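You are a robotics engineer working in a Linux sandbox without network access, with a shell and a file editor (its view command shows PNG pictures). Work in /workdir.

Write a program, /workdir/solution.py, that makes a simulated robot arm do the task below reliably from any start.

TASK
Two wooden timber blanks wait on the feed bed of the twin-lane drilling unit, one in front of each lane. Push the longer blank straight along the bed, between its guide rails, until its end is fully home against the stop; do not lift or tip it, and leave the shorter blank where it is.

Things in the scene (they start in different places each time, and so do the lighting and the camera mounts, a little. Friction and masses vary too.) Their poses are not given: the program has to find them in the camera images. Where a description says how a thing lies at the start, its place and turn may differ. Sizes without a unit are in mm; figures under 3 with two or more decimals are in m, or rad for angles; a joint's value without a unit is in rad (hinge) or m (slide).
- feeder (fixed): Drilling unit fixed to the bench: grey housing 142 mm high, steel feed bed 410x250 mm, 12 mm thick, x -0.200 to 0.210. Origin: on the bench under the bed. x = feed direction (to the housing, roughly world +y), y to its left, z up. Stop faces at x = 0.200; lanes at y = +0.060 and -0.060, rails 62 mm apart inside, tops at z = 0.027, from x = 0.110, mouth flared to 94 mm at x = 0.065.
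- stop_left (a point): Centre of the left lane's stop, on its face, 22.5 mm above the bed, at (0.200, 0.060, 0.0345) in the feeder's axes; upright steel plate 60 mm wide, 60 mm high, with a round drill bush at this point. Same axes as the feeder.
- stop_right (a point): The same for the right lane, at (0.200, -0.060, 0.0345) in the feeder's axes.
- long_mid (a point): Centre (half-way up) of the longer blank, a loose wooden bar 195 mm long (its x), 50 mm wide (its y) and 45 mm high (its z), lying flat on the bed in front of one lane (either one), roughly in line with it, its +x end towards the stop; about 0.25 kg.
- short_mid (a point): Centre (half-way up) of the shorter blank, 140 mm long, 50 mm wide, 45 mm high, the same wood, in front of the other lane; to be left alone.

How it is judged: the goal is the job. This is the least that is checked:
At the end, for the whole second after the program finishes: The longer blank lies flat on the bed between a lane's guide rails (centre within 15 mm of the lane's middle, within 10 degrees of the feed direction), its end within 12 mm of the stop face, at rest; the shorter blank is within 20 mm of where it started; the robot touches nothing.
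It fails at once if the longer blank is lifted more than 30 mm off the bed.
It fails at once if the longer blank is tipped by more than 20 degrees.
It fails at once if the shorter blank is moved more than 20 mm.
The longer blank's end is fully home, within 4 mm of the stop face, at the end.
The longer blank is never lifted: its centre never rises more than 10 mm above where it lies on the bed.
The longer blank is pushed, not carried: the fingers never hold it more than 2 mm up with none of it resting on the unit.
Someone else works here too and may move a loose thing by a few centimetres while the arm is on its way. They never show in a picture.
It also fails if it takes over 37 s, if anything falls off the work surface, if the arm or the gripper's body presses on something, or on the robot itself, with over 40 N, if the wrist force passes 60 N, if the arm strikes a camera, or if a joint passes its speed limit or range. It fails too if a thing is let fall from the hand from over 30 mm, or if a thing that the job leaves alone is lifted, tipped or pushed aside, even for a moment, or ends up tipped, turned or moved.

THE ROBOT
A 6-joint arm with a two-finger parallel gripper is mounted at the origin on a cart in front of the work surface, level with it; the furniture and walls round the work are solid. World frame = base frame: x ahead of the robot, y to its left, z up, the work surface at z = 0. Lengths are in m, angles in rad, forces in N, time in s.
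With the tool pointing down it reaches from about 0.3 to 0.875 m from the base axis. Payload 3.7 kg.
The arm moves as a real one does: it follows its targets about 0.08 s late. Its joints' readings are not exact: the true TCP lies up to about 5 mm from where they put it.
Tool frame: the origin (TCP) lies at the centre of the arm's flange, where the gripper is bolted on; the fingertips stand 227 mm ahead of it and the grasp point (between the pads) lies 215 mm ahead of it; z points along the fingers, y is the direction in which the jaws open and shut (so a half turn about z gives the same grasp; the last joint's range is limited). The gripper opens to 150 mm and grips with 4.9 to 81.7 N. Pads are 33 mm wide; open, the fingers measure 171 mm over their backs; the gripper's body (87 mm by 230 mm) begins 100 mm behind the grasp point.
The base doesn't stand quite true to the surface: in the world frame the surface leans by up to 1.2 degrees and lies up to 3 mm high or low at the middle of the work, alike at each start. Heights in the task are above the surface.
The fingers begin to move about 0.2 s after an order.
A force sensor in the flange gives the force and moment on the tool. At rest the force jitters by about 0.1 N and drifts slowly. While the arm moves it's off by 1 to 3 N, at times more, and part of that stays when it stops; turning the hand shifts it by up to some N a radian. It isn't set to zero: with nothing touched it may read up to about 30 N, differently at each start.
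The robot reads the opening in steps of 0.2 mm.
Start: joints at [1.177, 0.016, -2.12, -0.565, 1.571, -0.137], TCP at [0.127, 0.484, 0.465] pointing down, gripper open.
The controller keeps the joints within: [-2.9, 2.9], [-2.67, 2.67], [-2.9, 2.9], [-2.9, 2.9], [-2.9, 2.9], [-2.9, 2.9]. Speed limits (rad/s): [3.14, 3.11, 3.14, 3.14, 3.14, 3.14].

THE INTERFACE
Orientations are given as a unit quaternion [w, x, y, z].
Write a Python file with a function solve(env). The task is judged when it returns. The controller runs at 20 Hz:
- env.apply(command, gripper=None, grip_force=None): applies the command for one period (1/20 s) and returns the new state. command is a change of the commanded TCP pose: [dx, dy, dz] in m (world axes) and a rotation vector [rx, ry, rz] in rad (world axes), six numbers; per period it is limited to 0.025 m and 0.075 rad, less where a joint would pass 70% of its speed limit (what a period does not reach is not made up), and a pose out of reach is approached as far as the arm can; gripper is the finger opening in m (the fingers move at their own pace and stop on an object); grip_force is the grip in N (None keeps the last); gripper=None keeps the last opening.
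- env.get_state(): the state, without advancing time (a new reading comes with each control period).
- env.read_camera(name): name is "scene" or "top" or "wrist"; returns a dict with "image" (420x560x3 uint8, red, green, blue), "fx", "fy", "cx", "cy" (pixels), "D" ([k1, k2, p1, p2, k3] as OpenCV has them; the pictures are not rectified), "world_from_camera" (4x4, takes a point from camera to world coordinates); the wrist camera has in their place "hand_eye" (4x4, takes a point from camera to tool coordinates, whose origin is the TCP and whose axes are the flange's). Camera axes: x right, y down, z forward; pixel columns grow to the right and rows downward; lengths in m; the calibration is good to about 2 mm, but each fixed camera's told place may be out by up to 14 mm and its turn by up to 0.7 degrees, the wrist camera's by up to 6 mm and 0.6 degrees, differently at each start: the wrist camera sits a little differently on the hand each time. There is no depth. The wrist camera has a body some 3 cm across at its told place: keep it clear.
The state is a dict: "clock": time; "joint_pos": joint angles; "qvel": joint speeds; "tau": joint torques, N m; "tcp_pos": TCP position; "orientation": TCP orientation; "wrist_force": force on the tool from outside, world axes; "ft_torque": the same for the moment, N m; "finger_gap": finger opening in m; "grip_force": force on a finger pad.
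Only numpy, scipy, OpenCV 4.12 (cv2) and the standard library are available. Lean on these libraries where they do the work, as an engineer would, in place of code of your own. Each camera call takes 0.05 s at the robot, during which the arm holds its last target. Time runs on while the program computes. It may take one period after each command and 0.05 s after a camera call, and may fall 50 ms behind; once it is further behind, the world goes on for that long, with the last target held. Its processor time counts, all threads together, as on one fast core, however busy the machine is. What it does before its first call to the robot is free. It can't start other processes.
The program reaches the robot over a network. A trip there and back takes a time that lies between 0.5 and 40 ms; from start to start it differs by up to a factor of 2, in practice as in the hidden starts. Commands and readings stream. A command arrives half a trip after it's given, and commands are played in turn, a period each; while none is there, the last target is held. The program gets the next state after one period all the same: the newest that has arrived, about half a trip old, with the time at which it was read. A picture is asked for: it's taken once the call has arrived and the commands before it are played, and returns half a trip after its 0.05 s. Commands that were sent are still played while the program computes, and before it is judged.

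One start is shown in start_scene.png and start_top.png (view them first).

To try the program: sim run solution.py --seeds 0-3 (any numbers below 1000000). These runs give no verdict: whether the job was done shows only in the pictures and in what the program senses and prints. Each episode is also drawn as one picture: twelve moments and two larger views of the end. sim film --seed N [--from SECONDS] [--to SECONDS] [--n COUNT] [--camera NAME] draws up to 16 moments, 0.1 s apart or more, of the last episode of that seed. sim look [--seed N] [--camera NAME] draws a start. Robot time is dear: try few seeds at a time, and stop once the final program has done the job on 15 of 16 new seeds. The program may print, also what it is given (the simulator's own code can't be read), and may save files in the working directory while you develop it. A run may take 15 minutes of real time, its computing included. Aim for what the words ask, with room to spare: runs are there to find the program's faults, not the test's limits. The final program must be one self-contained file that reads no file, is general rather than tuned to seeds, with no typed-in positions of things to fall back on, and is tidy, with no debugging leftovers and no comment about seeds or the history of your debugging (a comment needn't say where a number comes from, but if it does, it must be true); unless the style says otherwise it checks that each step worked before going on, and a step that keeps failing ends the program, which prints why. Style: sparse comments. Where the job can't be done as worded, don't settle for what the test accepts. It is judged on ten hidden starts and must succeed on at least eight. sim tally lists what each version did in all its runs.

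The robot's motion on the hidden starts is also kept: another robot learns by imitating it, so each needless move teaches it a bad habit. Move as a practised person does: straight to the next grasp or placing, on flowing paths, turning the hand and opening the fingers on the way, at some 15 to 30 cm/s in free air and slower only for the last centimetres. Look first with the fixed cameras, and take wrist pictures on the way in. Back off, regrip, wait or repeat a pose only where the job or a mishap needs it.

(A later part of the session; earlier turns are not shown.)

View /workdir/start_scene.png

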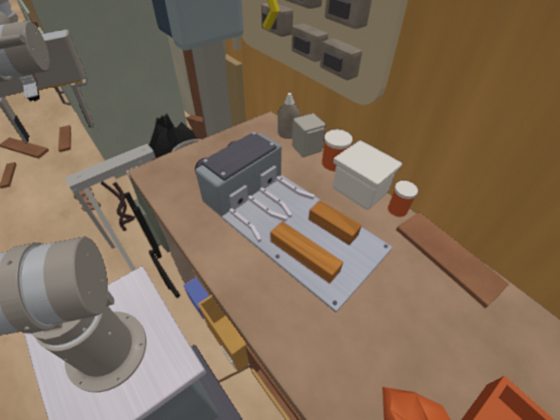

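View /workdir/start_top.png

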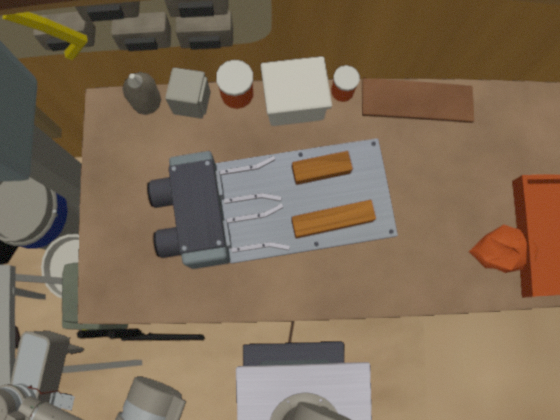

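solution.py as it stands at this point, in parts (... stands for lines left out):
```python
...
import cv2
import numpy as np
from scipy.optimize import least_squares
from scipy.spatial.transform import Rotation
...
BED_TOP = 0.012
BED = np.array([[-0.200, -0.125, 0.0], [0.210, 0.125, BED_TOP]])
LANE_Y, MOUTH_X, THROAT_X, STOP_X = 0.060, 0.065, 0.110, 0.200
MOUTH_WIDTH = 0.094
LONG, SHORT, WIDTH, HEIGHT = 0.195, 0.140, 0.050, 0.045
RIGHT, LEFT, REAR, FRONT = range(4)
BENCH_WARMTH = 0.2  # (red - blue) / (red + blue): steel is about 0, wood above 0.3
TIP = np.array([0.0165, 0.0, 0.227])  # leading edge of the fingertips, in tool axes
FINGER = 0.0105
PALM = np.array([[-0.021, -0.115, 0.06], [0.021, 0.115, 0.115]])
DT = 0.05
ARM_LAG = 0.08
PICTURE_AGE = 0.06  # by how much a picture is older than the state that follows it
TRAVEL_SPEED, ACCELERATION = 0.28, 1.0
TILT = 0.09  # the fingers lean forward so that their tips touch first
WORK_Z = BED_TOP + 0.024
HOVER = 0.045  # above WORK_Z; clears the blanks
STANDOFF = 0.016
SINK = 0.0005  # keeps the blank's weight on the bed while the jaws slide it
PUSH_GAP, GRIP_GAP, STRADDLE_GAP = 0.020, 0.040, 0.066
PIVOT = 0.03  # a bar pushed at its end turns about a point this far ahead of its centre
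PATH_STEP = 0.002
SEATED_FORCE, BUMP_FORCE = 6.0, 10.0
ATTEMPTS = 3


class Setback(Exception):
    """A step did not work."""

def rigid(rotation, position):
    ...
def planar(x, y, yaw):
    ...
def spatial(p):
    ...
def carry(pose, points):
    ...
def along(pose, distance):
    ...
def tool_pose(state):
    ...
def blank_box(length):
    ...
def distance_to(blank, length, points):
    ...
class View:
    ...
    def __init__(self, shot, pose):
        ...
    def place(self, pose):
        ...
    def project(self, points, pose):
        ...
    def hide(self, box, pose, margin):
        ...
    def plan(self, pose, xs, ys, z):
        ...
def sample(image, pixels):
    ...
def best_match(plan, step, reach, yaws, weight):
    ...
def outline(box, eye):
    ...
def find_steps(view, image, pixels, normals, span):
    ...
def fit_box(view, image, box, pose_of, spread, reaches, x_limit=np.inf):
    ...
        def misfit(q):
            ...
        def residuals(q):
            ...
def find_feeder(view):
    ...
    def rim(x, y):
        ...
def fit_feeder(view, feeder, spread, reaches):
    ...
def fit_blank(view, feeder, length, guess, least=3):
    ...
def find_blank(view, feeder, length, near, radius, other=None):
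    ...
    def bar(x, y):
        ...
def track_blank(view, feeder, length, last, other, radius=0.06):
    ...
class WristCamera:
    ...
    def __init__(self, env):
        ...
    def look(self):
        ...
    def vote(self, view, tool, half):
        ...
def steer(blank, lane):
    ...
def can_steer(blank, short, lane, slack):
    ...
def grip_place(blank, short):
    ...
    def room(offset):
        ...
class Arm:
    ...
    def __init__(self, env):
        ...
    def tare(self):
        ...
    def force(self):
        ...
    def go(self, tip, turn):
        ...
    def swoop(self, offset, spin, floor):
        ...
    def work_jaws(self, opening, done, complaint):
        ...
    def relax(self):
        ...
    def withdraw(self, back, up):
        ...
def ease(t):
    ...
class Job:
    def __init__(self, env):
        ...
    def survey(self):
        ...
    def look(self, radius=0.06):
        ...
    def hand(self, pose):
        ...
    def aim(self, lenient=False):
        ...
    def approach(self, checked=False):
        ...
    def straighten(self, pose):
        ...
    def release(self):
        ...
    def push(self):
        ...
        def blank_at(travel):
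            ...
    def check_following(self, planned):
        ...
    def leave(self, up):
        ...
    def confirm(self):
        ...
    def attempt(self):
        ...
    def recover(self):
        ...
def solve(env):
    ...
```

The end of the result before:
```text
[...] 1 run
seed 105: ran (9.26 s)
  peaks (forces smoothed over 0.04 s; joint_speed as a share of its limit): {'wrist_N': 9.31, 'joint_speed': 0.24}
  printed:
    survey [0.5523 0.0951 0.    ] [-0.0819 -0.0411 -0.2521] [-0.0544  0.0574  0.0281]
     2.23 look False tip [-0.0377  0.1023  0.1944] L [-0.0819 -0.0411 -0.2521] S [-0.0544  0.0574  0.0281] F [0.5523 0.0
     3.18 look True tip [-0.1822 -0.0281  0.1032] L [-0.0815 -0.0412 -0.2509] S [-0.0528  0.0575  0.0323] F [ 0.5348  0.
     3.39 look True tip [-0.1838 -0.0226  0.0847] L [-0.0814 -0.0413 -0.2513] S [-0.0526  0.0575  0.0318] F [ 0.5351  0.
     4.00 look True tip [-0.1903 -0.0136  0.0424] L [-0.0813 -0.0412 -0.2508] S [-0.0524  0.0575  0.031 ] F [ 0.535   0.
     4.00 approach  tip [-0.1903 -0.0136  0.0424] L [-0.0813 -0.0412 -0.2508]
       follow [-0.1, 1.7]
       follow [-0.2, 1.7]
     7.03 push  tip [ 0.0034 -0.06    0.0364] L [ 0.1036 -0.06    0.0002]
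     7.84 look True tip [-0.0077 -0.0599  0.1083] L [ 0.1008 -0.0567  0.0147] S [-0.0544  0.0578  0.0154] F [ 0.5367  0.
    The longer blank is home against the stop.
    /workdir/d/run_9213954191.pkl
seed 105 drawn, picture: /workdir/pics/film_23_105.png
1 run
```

```bash
cd /workdir; python3 - <<'E'
from solution import *
import pickle,glob
d=pickle.load(open(glob.glob('d/start*')[0],'rb'))
class E:
    def read_camera(s,n):
        c=dict(d[n])
        if n=='top': c['image']=c['image']*0
        return c
j=Job.__new__(Job); j.env=E(); print(j.survey())
E
python3 -m pyflakes solution.py 2>&1|head; awk 'length>100' solution.py; sed -n '/^# -* planning/,$p' solution.py
```

```text
(array([[-0.03279393, -0.99946213,  0.        ,  0.56093372],
       [ 0.99946213, -0.03279393,  0.        , -0.10051025],
       [ 0.        ,  0.        ,  1.        ,  0.        ],
       [ 0.        ,  0.        ,  0.        ,  1.        ]]), array([-0.03125846, -0.07811946,  0.12818759]), array([-0.06094578,  0.0607186 , -0.0005273 ]))
        found, size = find_steps(view, image, pixels, normals, 1 + max(3, int(reach * 1e3 * per_mm)))
# ---------------------------------------------------------------- planning

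def steer(blank, lane):
    """The blank's poses, PATH_STEP apart, as it is pushed on to the lane's line and home."""
    x, y, yaw = along(blank, PIVOT)
    path = []
    while x + LONG / 2 - PIVOT < STOP_X + 0.03:
        path.append((x, y, yaw))
        drift = np.clip((lane - y) / 0.06, -0.08, 0.08)
        x += PATH_STEP * np.cos(yaw)
        y += PATH_STEP * (np.sin(yaw) + drift)
        yaw += PATH_STEP * np.clip(60 * (np.arctan2(lane - y, 0.07) - yaw), -6, 6)
    return along(np.array(path), -PIVOT)


def can_steer(blank, short, lane, slack):
    """Whether a push from behind enters the lane cleanly and keeps clear of the short blank."""
    play = (MOUTH_WIDTH - WIDTH) / 2
    nose = along(blank, LONG / 2)
    if nose[0] > MOUTH_X + 0.01 and abs(nose[1] - lane) < play:
        return True
    path = steer(blank, lane)
    noses = along(path, LONG / 2)
    noses = noses[noses[:, 0] > MOUTH_X - 0.005]
    allowed = np.interp(noses[:, 0], [MOUTH_X, THROAT_X], [play - 0.007, 0.009]) + slack
    spine = np.array([along(path, d) for d in np.linspace(-LONG / 2, LONG / 2, 7)])
    return bool(abs(blank[2]) < 0.3 + 10 * slack and np.all(np.abs(noses[:, 1] - lane) < allowed)
                and distance_to(short, SHORT, spine).min() > WIDTH / 2 + 0.014 - slack)


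def grip_place(blank, short):
    """How far from its centre to straddle the blank so that the fingers miss the short one."""
    def room(offset):
        jaws = np.array([along(blank, offset + d) for d in (-TIP[0], TIP[0])])
        return min(distance_to(short, SHORT, jaws).min() - STRADDLE_GAP / 2 - FINGER, 0.008)

    offset = max((0.0, -0.025, 0.025, -0.05, 0.05, -0.075, 0.075), key=room)
    if room(offset) < 0.001:
        raise Setback("no room for a finger between the blanks")
    return offset


# ---------------------------------------------------------------- moving

class Arm:
    """Commands the hand by the leading edge of its fingertips."""

    def __init__(self, env):
        self.env = env
        self.state = env.get_state()
        tool = tool_pose(self.state)
        self.tip, self.turn = carry(tool, TIP), Rotation.from_matrix(tool[:3, :3])
        self.twist = np.zeros(6)
        self.opening = None
        self.tare()

    def tare(self):
        self.rest_force = np.array(self.state["wrist_force"])

    def force(self):
        return self.state["wrist_force"] - self.rest_force

    def go(self, tip, turn):
        spin = (turn * self.turn.inv()).as_rotvec()
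        shift = tip - turn.apply(TIP) - self.tip + self.turn.apply(TIP)
        self.state = self.env.apply(np.r_[shift, spin], self.opening, 10.0)
        self.twist = np.r_[tip - self.tip, spin] / DT
        self.tip, self.turn = tip, turn

    def swoop(self, offset, spin, floor):
        """One period of a curve that ends going straight down, kept floor above its end.

        Sideways errors close four times as fast as the height; under the floor it climbs first.
        """
        height = -offset[2]
        free = np.clip((height + 0.005) / min(floor, 0.03), 0, 1) ** 2 if floor > 0 else 1.0
        drop = (height - floor) * (1 if height > floor else 5)
        aside = np.linalg.norm(offset[:2]) + 0.04 * np.linalg.norm(spin)
        speed = min(TRAVEL_SPEED, 0.035 + 2 * (np.linalg.norm(offset) + floor))
        rate = speed / max(np.hypot(4 * free * aside, drop), 1e-6)
        closing = min(4 * rate, 7) * free
        change = np.r_[closing * offset[:2], -min(rate, 7) * drop, closing * spin] - self.twist
        excess = np.linalg.norm(change * [1, 1, 1, 0.15, 0.15, 0.15]) / (ACCELERATION * DT)
        step = (self.twist + change / max(excess, 1)) * DT
        self.go(self.tip + step[:3], Rotation.from_rotvec(step[3:]) * self.turn)

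    def work_jaws(self, opening, done, complaint):
        self.opening = opening
        for _ in range(30):
            self.go(self.tip, self.turn)
            if done(self.state):
                return
        raise Setback(complaint)

    def relax(self):
        """Stop pressing: aim for where the hand is."""
        self.go(carry(tool_pose(self.state), TIP), self.turn)

    def withdraw(self, back, up):
        """Back away from the work and curve upwards."""
        start, count = self.tip, int((0.5 + up / 0.25) / DT)
        for t in np.arange(1, count + 1) / count:
            self.go(start + back * ease(t / 0.4) + [0, 0, up * ease((t - 0.15) / 0.85)], self.turn)


def ease(t):
    t = np.clip(t, 0, 1)
    return t * t * (3 - 2 * t)


class Job:
    def __init__(self, env):
        self.env = env
        self.arm, self.wrist = Arm(env), WristCamera(env)
        self.feeder, self.long, self.short = self.survey()
        self.rear_seen = False
        self.lane = np.copysign(LANE_Y, self.long[1] - self.short[1])

    def survey(self):
        """The feeder and both blanks, from a fixed camera."""
        for name in ("top", "scene") * 2:
            shot = self.env.read_camera(name)
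            view = View(shot, shot["world_from_camera"])
            feeder, edges = fit_feeder(view, find_feeder(view),
                                       [0.02, 0.02, 0.005, 0.005, 0.005, 0.1], (0.015, 0.005))
            if REAR not in edges or len(edges) < 2:
                continue
            long = find_blank(view, feeder, LONG, (-0.05, 0), 0.12)
            if long is None:
                continue
            short = find_blank(view, feeder, SHORT, (-0.05, 0), 0.12, long)
            if short is not None:
                # From so far off, height and lean are known better from the level bench.
                return planar(*feeder[:2, 3], np.arctan2(feeder[1, 0], feeder[0, 0])), long, short
        raise Setback("the fixed cameras do not show the feeder with both blanks")

    def look(self, radius=0.06):
        """Update the feeder and the blanks from a wrist picture; False if that fails."""
        view = self.wrist.look()
        feeder, edges = fit_feeder(view, self.feeder, [0.01, 0.01, 0.004, 0.005, 0.005, 0.02],
                                   (0.04, 0.008, 0.004))
        long = track_blank(view, feeder, LONG, self.long, self.short, radius)
        if long is None or not edges & {LEFT, RIGHT}:
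            return False
        short = track_blank(view, feeder, SHORT, self.short, long)
        self.rear_seen |= REAR in edges
        slip = np.zeros(3)
        if not self.rear_seen:
            # Until the bed's end shows, the blank that has moved least places the feeder.
            slip[0] = min(long[0] - self.long[0],
                          np.inf if short is None else short[0] - self.short[0], key=abs)
        self.feeder, self.long = feeder @ planar(*slip), long - slip
        if short is not None:
            self.short = short - slip
        return True

    def hand(self, pose):
        """The fingertips' place and turn for working at a planar pose on the bed."""
        place = self.feeder @ planar(*pose)
        turn = Rotation.from_matrix(place[:3, :3]) * Rotation.from_euler("xy", [np.pi, -TILT])
        return carry(place, np.array([0, 0, WORK_Z])), turn

    def aim(self, lenient=False):
        """Where the fingers come down, and their opening: behind the blank or astride it."""
        if can_steer(self.long, self.short, self.lane, 0.003 if lenient else 0.0):
            return along(self.long, -LONG / 2 - STANDOFF), PUSH_GAP
        return along(self.long, grip_place(self.long, self.short) + TIP[0]), STRADDLE_GAP

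    def approach(self, checked=False):
        """Sweep over and down to the blank, re-aiming from wrist pictures on the way.

        The fingers go down beside the blank only once its place is checked from above.
        """
        arm = self.arm
        pose, opening = self.aim()
        far = np.linalg.norm(self.hand(pose)[0] - arm.tip) > 0.3
        misses, next_look = 0, 0
        for tick in range(int(7 / DT)):
            tip, turn = self.hand(pose)
            offset, spin = tip - arm.tip, (turn * arm.turn.inv()).as_rotvec()
            height, distance = -offset[2], np.linalg.norm(offset)
            aside = np.linalg.norm(offset[:2]) + 0.04 * np.linalg.norm(spin)
            ready = checked and abs(arm.state["finger_gap"] - opening) < 0.003
            passing = far and carry(np.linalg.inv(self.feeder), arm.tip)[0] < self.long[0] + 0.04
            above = aside < 0.012 and height < 0.06
            arrived = ready and distance < 0.005 and aside < 0.003
            if arrived and opening == STRADDLE_GAP:
                return pose, opening

            if tick >= next_look and (passing or arrived or (above and not checked)):
                sighted, last_opening = self.look(), opening
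                far, next_look = False, tick + 4
                misses += above and not sighted
                if misses == 3:
                    raise Setback("lost sight of the longer blank")
                pose, opening = self.aim(lenient=above and opening == PUSH_GAP)
                shift = np.linalg.norm((self.hand(pose)[0] - tip)[:2])
                checked = sighted and above and opening == last_opening and shift < 0.015
                if arrived and checked and shift < 0.005:
                    return pose, opening
                continue

            if height > 0.8 * HOVER or (height > 0.4 * HOVER and arm.twist[2] > 0.05):
                arm.opening = opening
            if height > 0.8 * HOVER:
                arm.tare()
            elif np.linalg.norm(arm.force()) > BUMP_FORCE:
                raise Setback("the fingers met something on the way down")
            floor = np.clip(6 * (aside - 0.004), 0, HOVER) if ready else HOVER
            arm.swoop(offset, spin, floor)
        raise Setback("the hand did not reach the blank")

    def straighten(self, pose):
        """Slide the blank, flat on the bed between the jaws, into line with its lane."""
        arm = self.arm
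        arm.work_jaws(GRIP_GAP, lambda s: s["grip_force"] > 4, "the jaws did not meet the blank")
        if abs(arm.state["finger_gap"] - WIDTH) > 0.006:
            raise Setback("the jaws did not close on the blank's sides")
        held_at = np.linalg.norm(pose[:2] - self.long[:2]) * np.sign(pose[0] - self.long[0])
        start = self.long
        draw_back = np.clip(start[0] + LONG / 2 - (MOUTH_X - 0.03), 0, 0.015)
        change = np.array([-draw_back, self.lane - start[1], -start[2]])
        count = int(max(0.6, np.linalg.norm(change * [1, 1, LONG / 2]) / 0.06) / DT)
        lag = arm.tip - self.hand(pose)[0]
        arm.tare()
        for t in np.arange(1, count + 1) / count:
            self.long = start + change * ease(t)
            tip, turn = self.hand(along(self.long, held_at))
            arm.go(tip + lag - [0, 0, SINK * ease(t)], turn)
            if np.linalg.norm(arm.force()) > 1.5 * BUMP_FORCE:
                raise Setback("the blank caught on something while being straightened")
        self.release()

    def release(self):
        self.arm.work_jaws(STRADDLE_GAP, lambda s: s["finger_gap"] > WIDTH + 0.005,
                           "the jaws did not open")

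    def push(self):
        """Push the blank along its steered path until the stop is felt."""
        arm = self.arm
        path = steer(self.long, self.lane)
        travels = np.arange(len(path)) * PATH_STEP
        mouth, home = np.interp([MOUTH_X, STOP_X], along(path, LONG / 2)[:, 0], travels)

        def blank_at(travel):
            pose = np.array([np.interp(travel, travels, column) for column in path.T])
            return along(pose, min(travel, 0))

        travel, speed, next_check = -STANDOFF, 0.02, 0.012
        lag = arm.tip - self.hand(along(blank_at(travel), -LONG / 2))[0]
        feed = self.feeder[:3, 0]
        arm.tare()
        while travel < home + 0.015:
            cruise = 0.06 if travel < mouth + 0.008 else 0.12
            speed = min(speed + 0.4 * DT, cruise, max(0.02, 4 * (home - 0.002 - travel)))
            travel += speed * DT
            lag = 0.7 * lag
            tip, turn = self.hand(along(blank_at(travel), -LONG / 2))
            arm.go(tip + lag, turn)
            self.long = blank_at(max(travel, 0))
            resistance = -arm.force() @ feed
            if travel > home - 0.010 and resistance > SEATED_FORCE:
                return
            if np.linalg.norm(arm.force()) > BUMP_FORCE:
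                raise Setback("the blank jammed short of the stop")
            if next_check <= travel:
                self.check_following(blank_at(travel - ARM_LAG * speed))
                next_check = travel + 0.03 if travel + 0.02 < mouth else np.inf
        raise Setback("the stop was not felt")

    def check_following(self, planned):
        seen = fit_blank(self.wrist.look(), self.feeder, LONG, planned, least=2)
        if seen is None or any(abs(along(seen, end)[1] - along(planned, end)[1]) > 0.008
                               for end in (-LONG / 2, LONG / 2)):
            raise Setback("the blank is not following the fingers")

    def leave(self, up):
        self.arm.withdraw(-0.015 * self.feeder[:3, 0], up)

    def confirm(self):
        if not self.look():
            raise Setback("the blank is not in sight after the push")
        nose = along(self.long, LONG / 2)
        if abs(STOP_X - nose[0]) > 0.008 or abs(self.long[1] - self.lane) > 0.010:
            raise Setback("the blank is not home after the push")

    def attempt(self):
        pose, opening = self.approach()
        if opening == STRADDLE_GAP:
            self.straighten(pose)
            if self.approach(checked=True)[1] == STRADDLE_GAP:
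                raise Setback("the blank is still out of line")
        self.push()
        self.leave(0.07)
        self.confirm()

    def recover(self):
        """Let go, rise clear of the blanks and take a fresh look."""
        arm = self.arm
        arm.relax()
        if arm.opening == GRIP_GAP:
            self.release()
        self.leave(max(0.0, self.hand(self.long)[0][2] + 0.13 - arm.tip[2]))
        if not self.look(radius=0.13):
            raise Setback("the longer blank cannot be found again")


def solve(env):
    try:
        job = Job(env)
        for _ in range(ATTEMPTS):
            try:
                job.attempt()
                print("The longer blank is home against the stop.")
                return
            except Setback as setback:
                print(f"Setback: {setback}.")
                job.recover()
        print(f"Stopped: the job failed {ATTEMPTS} times.")
    except Setback as setback:
        print(f"Stopped: {setback}.")
```

```bash
cd /workdir; python3 - <<'E'
s=open('solution.py').read()
def rep(a,b):
    global s
    assert s.count(a)==1,a
    s=s.replace(a,b)
rep("free = np.clip((height + 0.005) / min(floor, 0.03), 0, 1) ** 2 if floor > 0 else 1.0","free = np.clip(1 - (min(floor, 0.035) - height) / 0.022, 0, 1) ** 2")
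rep('''            resistance = -arm.force() @ feed
            if travel > home - 0.010 and resistance > SEATED_FORCE:
''','''            resistance = -arm.force() @ feed
            if travel < home - 0.012:
                sliding += 0.3 * (resistance - sliding)
            elif resistance > sliding + SEATED_FORCE:
''')
rep("            if np.linalg.norm(arm.force()) > BUMP_FORCE:\n                raise Setback(\"the blank jammed","            if np.linalg.norm(arm.force()) > JAM_FORCE:\n                raise Setback(\"the blank jammed")
rep("> 1.5 * BUMP_FORCE","> JAM_FORCE")
rep("SEATED_FORCE, BUMP_FORCE = 6.0, 10.0","SEATED_FORCE, BUMP_FORCE, JAM_FORCE, GRIP_FORCE = 6.0, 10.0, 13.0, 10.0")
rep("self.opening, 10.0)","self.opening, GRIP_FORCE)")
rep("        feed = self.feeder[:3, 0]\n","        feed, sliding = self.feeder[:3, 0], 0.0\n")
rep("abs(STOP_X - nose[0]) > 0.008 or","STOP_X - nose[0] > 0.004 or")
rep('''            raise Setback("the blank is not home after the push")
''','''            raise Setback("the blank is not home after the push")
        print(f"The longer blank is home: stop felt, gap seen {1e3 * (STOP_X - nose[0]):.1f} mm.")
''')
rep('''                print("The longer blank is home against the stop.")
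''','')
rep('''        found, size = find_steps(view, image, pixels, normals, 1 + max(3, int(reach * 1e3 * per_mm)))
''','''        span = 1 + max(3, int(reach * 1e3 * per_mm))
        found, size = find_steps(view, image, pixels, normals, span)
''')
open('solution.py','w').write(s)
E
sim run solution.py --seeds 200-207
```

```text
seed 200: ran (8.15 s, 0.06 s of it while the program computed)
  peaks (forces smoothed over 0.04 s; joint_speed as a share of its limit): {'wrist_N': 14.13, 'joint_speed': 0.32}
  printed:
    The longer blank is home: stop felt, gap seen 1.4 mm.
seed 201: ran (11.62 s)
  peaks (forces smoothed over 0.04 s; joint_speed as a share of its limit): {'wrist_N': 10.81, 'joint_speed': 0.36}
  printed:
    The longer blank is home: stop felt, gap seen 1.2 mm.
seed 202: ran (9.08 s)
  peaks (forces smoothed over 0.04 s; joint_speed as a share of its limit): {'wrist_N': 9.3, 'joint_speed': 0.29}
  printed:
    The longer blank is home: stop felt, gap seen 1.0 mm.
seed 203: ran (8.65 s)
  peaks (forces smoothed over 0.04 s; joint_speed as a share of its limit): {'wrist_N': 9.15, 'joint_speed': 0.34}
  printed:
    The longer blank is home: stop felt, gap seen 1.1 mm.
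seed 204: ran (8.77 s, 0.05 s of it while the program computed)
  peaks (forces smoothed over 0.04 s; joint_speed as a share of its limit): {'wrist_N': 9.69, 'joint_speed': 0.3}
  printed:
    The longer blank is home: stop felt, gap seen 2.1 mm.
seed 205: ran (9.02 s)
  peaks (forces smoothed over 0.04 s; joint_speed as a share of its limit): {'wrist_N': 8.91, 'joint_speed': 0.32}
  printed:
    The longer blank is home: stop felt, gap seen 1.0 mm.
seed 206: ran (8.52 s)
  peaks (forces smoothed over 0.04 s; joint_speed as a share of its limit): {'wrist_N': 8.67, 'joint_speed': 0.26}
  printed:
    The longer blank is home: stop felt, gap seen 2.1 mm.
seed 207: ran (9.54 s)
  peaks (forces smoothed over 0.04 s; joint_speed as a share of its limit): {'wrist_N': 10.34, 'joint_speed': 0.3}
  printed:
    The longer blank is home: stop felt, gap seen 0.2 mm.
seed 200 drawn, picture: /workdir/pics/film_31_200.png
seed 201 drawn, picture: /workdir/pics/film_31_201.png
seed 202 drawn, picture: /workdir/pics/film_31_202.png
seed 203 drawn, picture: /workdir/pics/film_31_203.png
seed 204 drawn, picture: /workdir/pics/film_31_204.png
seed 205 drawn, picture: /workdir/pics/film_31_205.png
seed 206 drawn, picture: /workdir/pics/film_31_206.png
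seed 207 drawn, picture: /workdir/pics/film_31_207.png
8 run
```

```bash
cd /workdir; cat > mont.py <<'E'
import cv2,numpy as np,glob,sys
t=[]
for s in range(int(sys.argv[1]),int(sys.argv[2])+1):
    im=cv2.imread(sorted(glob.glob(f'pics/film_*_{s}.png'))[-1])
    t.append(np.hstack([cv2.resize(im[50:200,60:260],(400,300)),cv2.resize(im[675:1035,60:540],(400,300)),im[750:1050,660:1060]]))
cv2.imwrite('m.png',np.vstack(t[:4])); cv2.imwrite('m1.png',np.vstack(t[4:]))
E
python3 mont.py 200 207
```

View /workdir/m.png

View /workdir/m1.png

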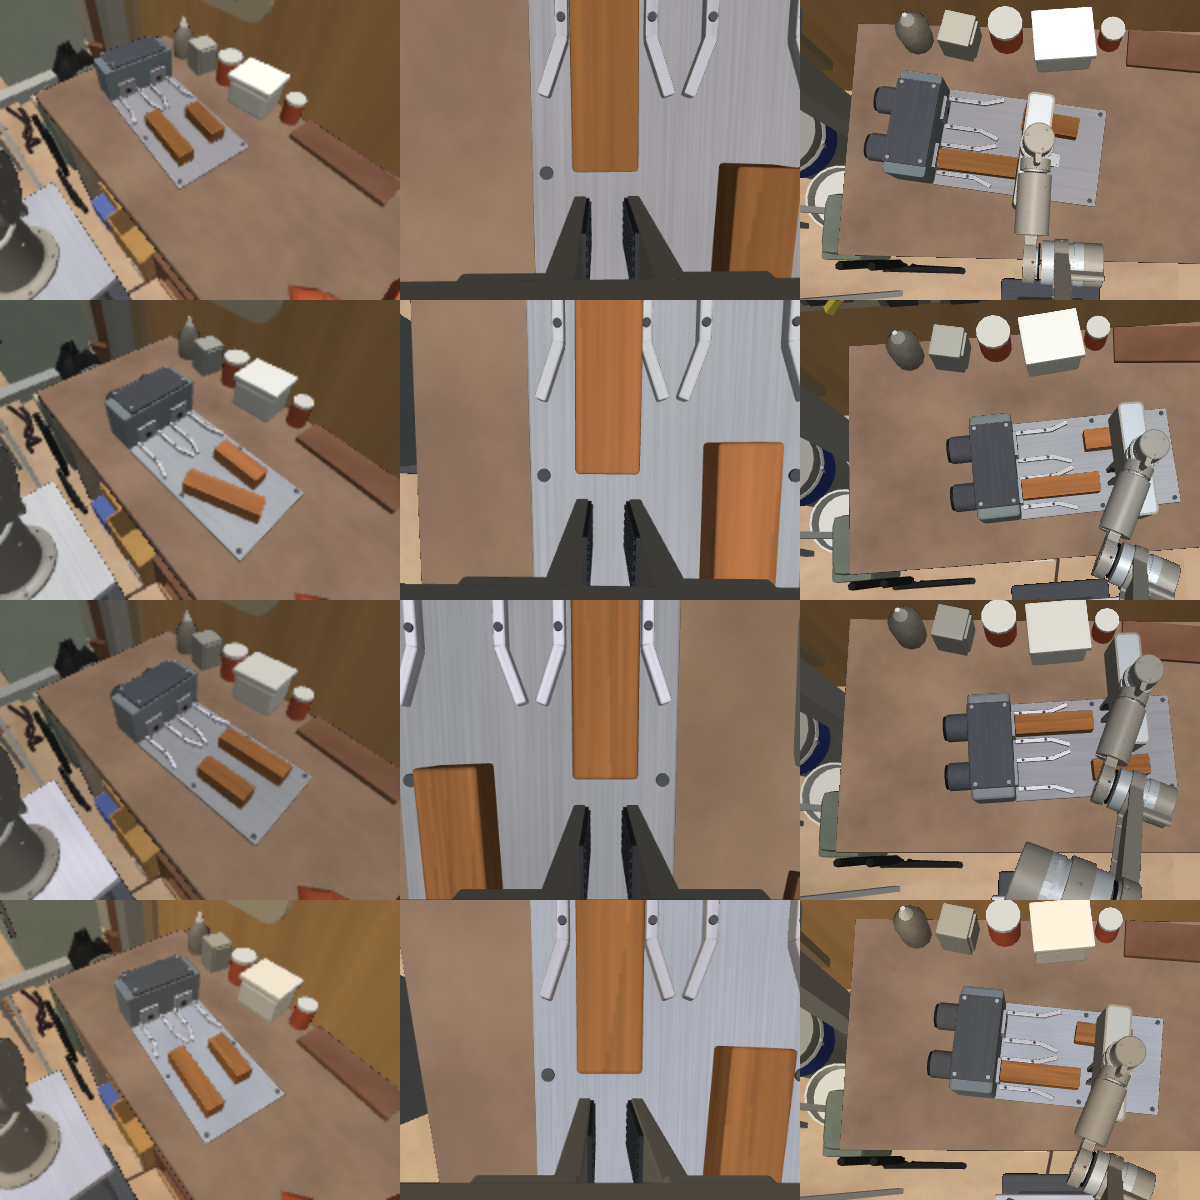

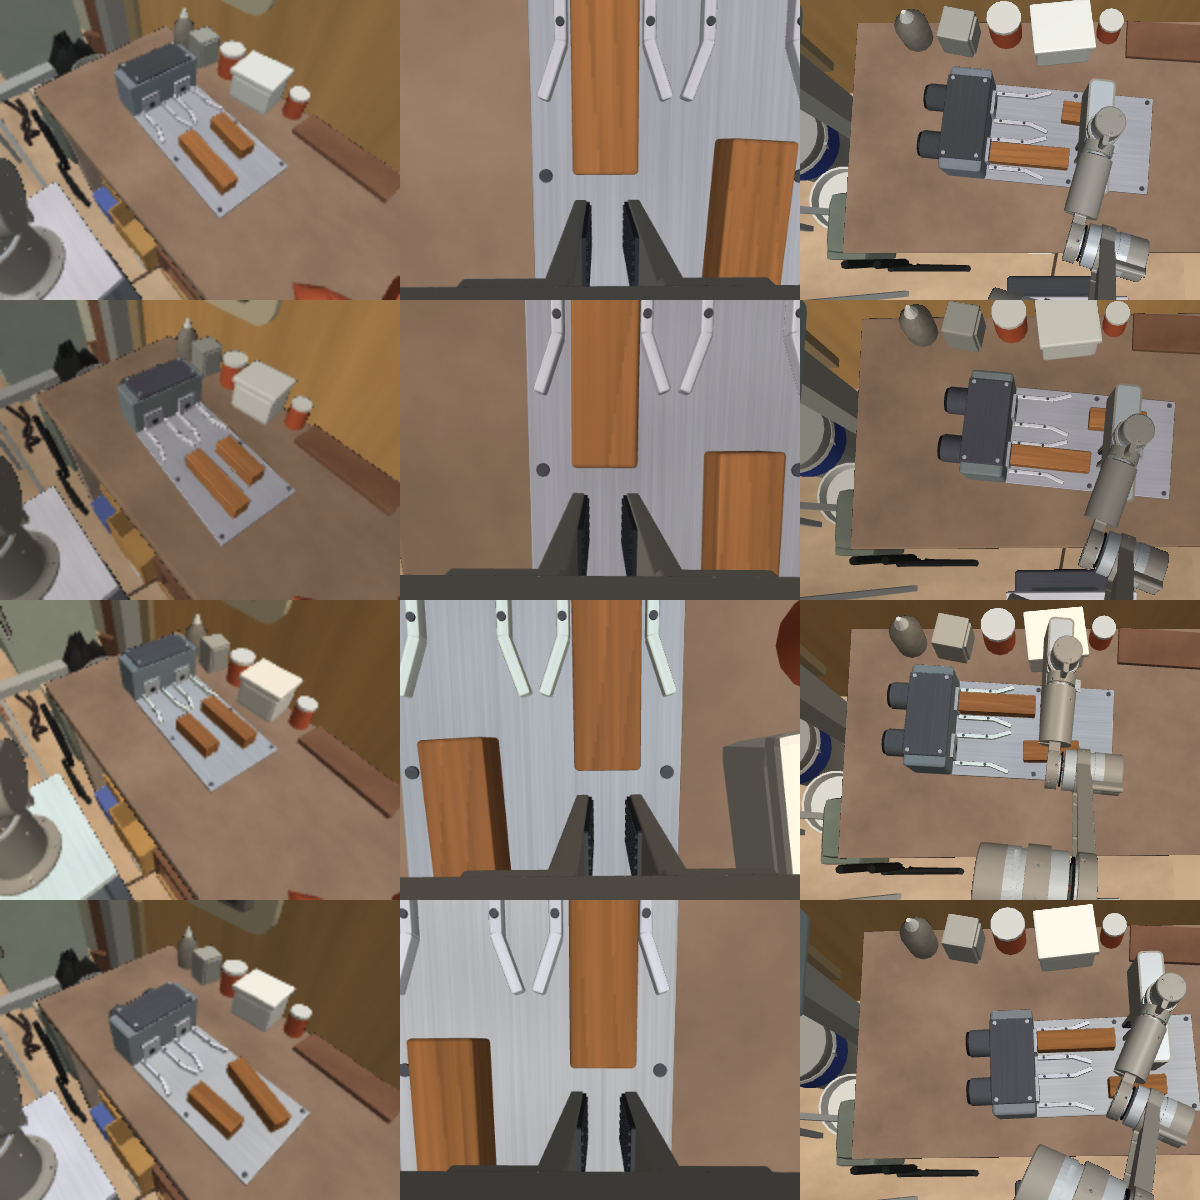

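```bash
cd /workdir; sim run solution.py --seeds 208-215 | grep -v drawn; python3 mont.py 208 215; sim tally | tail -20
```

View /workdir/m.png

View /workdir/m1.png

```text
seed 208: ran (9.17 s, 0.05 s of it while the program computed)
  peaks (forces smoothed over 0.04 s; joint_speed as a share of its limit): {'wrist_N': 8.15, 'joint_speed': 0.29}
  printed:
    The longer blank is home: stop felt, gap seen 0.3 mm.
seed 209: ran (8.53 s)
  peaks (forces smoothed over 0.04 s; joint_speed as a share of its limit): {'wrist_N': 13.32, 'joint_speed': 0.26}
  printed:
    The longer blank is home: stop felt, gap seen 1.0 mm.
seed 210: ran (8.63 s, 0.05 s of it while the program computed)
  peaks (forces smoothed over 0.04 s; joint_speed as a share of its limit): {'wrist_N': 12.78, 'joint_speed': 0.29}
  printed:
    The longer blank is home: stop felt, gap seen 0.5 mm.
seed 211: ran (9.73 s, 0.05 s of it while the program computed)
  peaks (forces smoothed over 0.04 s; joint_speed as a share of its limit): {'wrist_N': 11.21, 'joint_speed': 0.32}
  printed:
    The longer blank is home: stop felt, gap seen -10.8 mm.
seed 212: ran (8.66 s)
  peaks (forces smoothed over 0.04 s; joint_speed as a share of its limit): {'wrist_N': 9.97, 'joint_speed': 0.27}
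  printed:
    The longer blank is home: stop felt, gap seen 1.7 mm.
seed 213: ran (9.04 s)
  peaks (forces smoothed over 0.04 s; joint_speed as a share of its limit): {'wrist_N': 9.54, 'joint_speed': 0.29}
  printed:
    The longer blank is home: stop felt, gap seen 0.6 mm.
seed 214: ran (9.94 s)
  peaks (forces smoothed over 0.04 s; joint_speed as a share of its limit): {'wrist_N': 9.46, 'joint_speed': 0.28}
  printed:
    The longer blank is home: stop felt, gap seen 0.5 mm.
seed 215: ran (11.17 s)
  peaks (forces smoothed over 0.04 s; joint_speed as a share of its limit): {'wrist_N': 9.57, 'joint_speed': 0.34}
  printed:
    The longer blank is home: stop felt, gap seen 1.2 mm.
8 run
versions 1-2: 2 runs
version 3, dev.py: 1 runs, on seeds 3; peak wrist force 8 N, highest fall 0 mm, largest shift of a thing to be left alone 0 mm
version 4, dev.py: 3 runs, on seeds 18,25-26; peak wrist force 10 N, highest fall 0 mm, largest shift of a thing to be left alone 0 mm
version 5, dev.py: 4 runs, on seeds 2,20-21,32; peak wrist force 11 N, highest fall 0 mm, largest shift of a thing to be left alone 0 mm
version 6, dev.py: 6 runs, on seeds 100-105; peak wrist force 12 N, highest fall 0 mm, largest shift of a thing to be left alone 0 mm
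version 7, dev.py: 1 runs, on seeds 104; peak wrist force 12 N, highest fall 0 mm, largest shift of a thing to be left alone 0 mm
version 8, dev.py: 1 runs, on seeds 104; peak wrist force 48 N, highest fall 0 mm, largest shift of a thing to be left alone 0 mm
version 9, dev.py: 1 runs, on seeds 102; peak wrist force 12 N, highest fall 0 mm, largest shift of a thing to be left alone 0 mm
version 10, dev.py: 1 runs, on seeds 102; peak wrist force 8 N, highest fall 0 mm, largest shift of a thing to be left alone 42 mm
version 11, dev.py: 1 runs, on seeds 104; peak wrist force 40 N, highest fall 0 mm, largest shift of a thing to be left alone 0 mm
version 12, dev.py: 1 runs, on seeds 102; peak wrist force 12 N, highest fall 0 mm, largest shift of a thing to be left alone 0 mm
version 13, dev.py: 1 runs, on seeds 105; peak wrist force 9 N, highest fall 0 mm, largest shift of a thing to be left alone 0 mm
version 14, solution.py as it stands: 16 runs, on seeds 200-215; peak wrist force 14 N, highest fall 0 mm, largest shift of a thing to be left alone 0 mm
```

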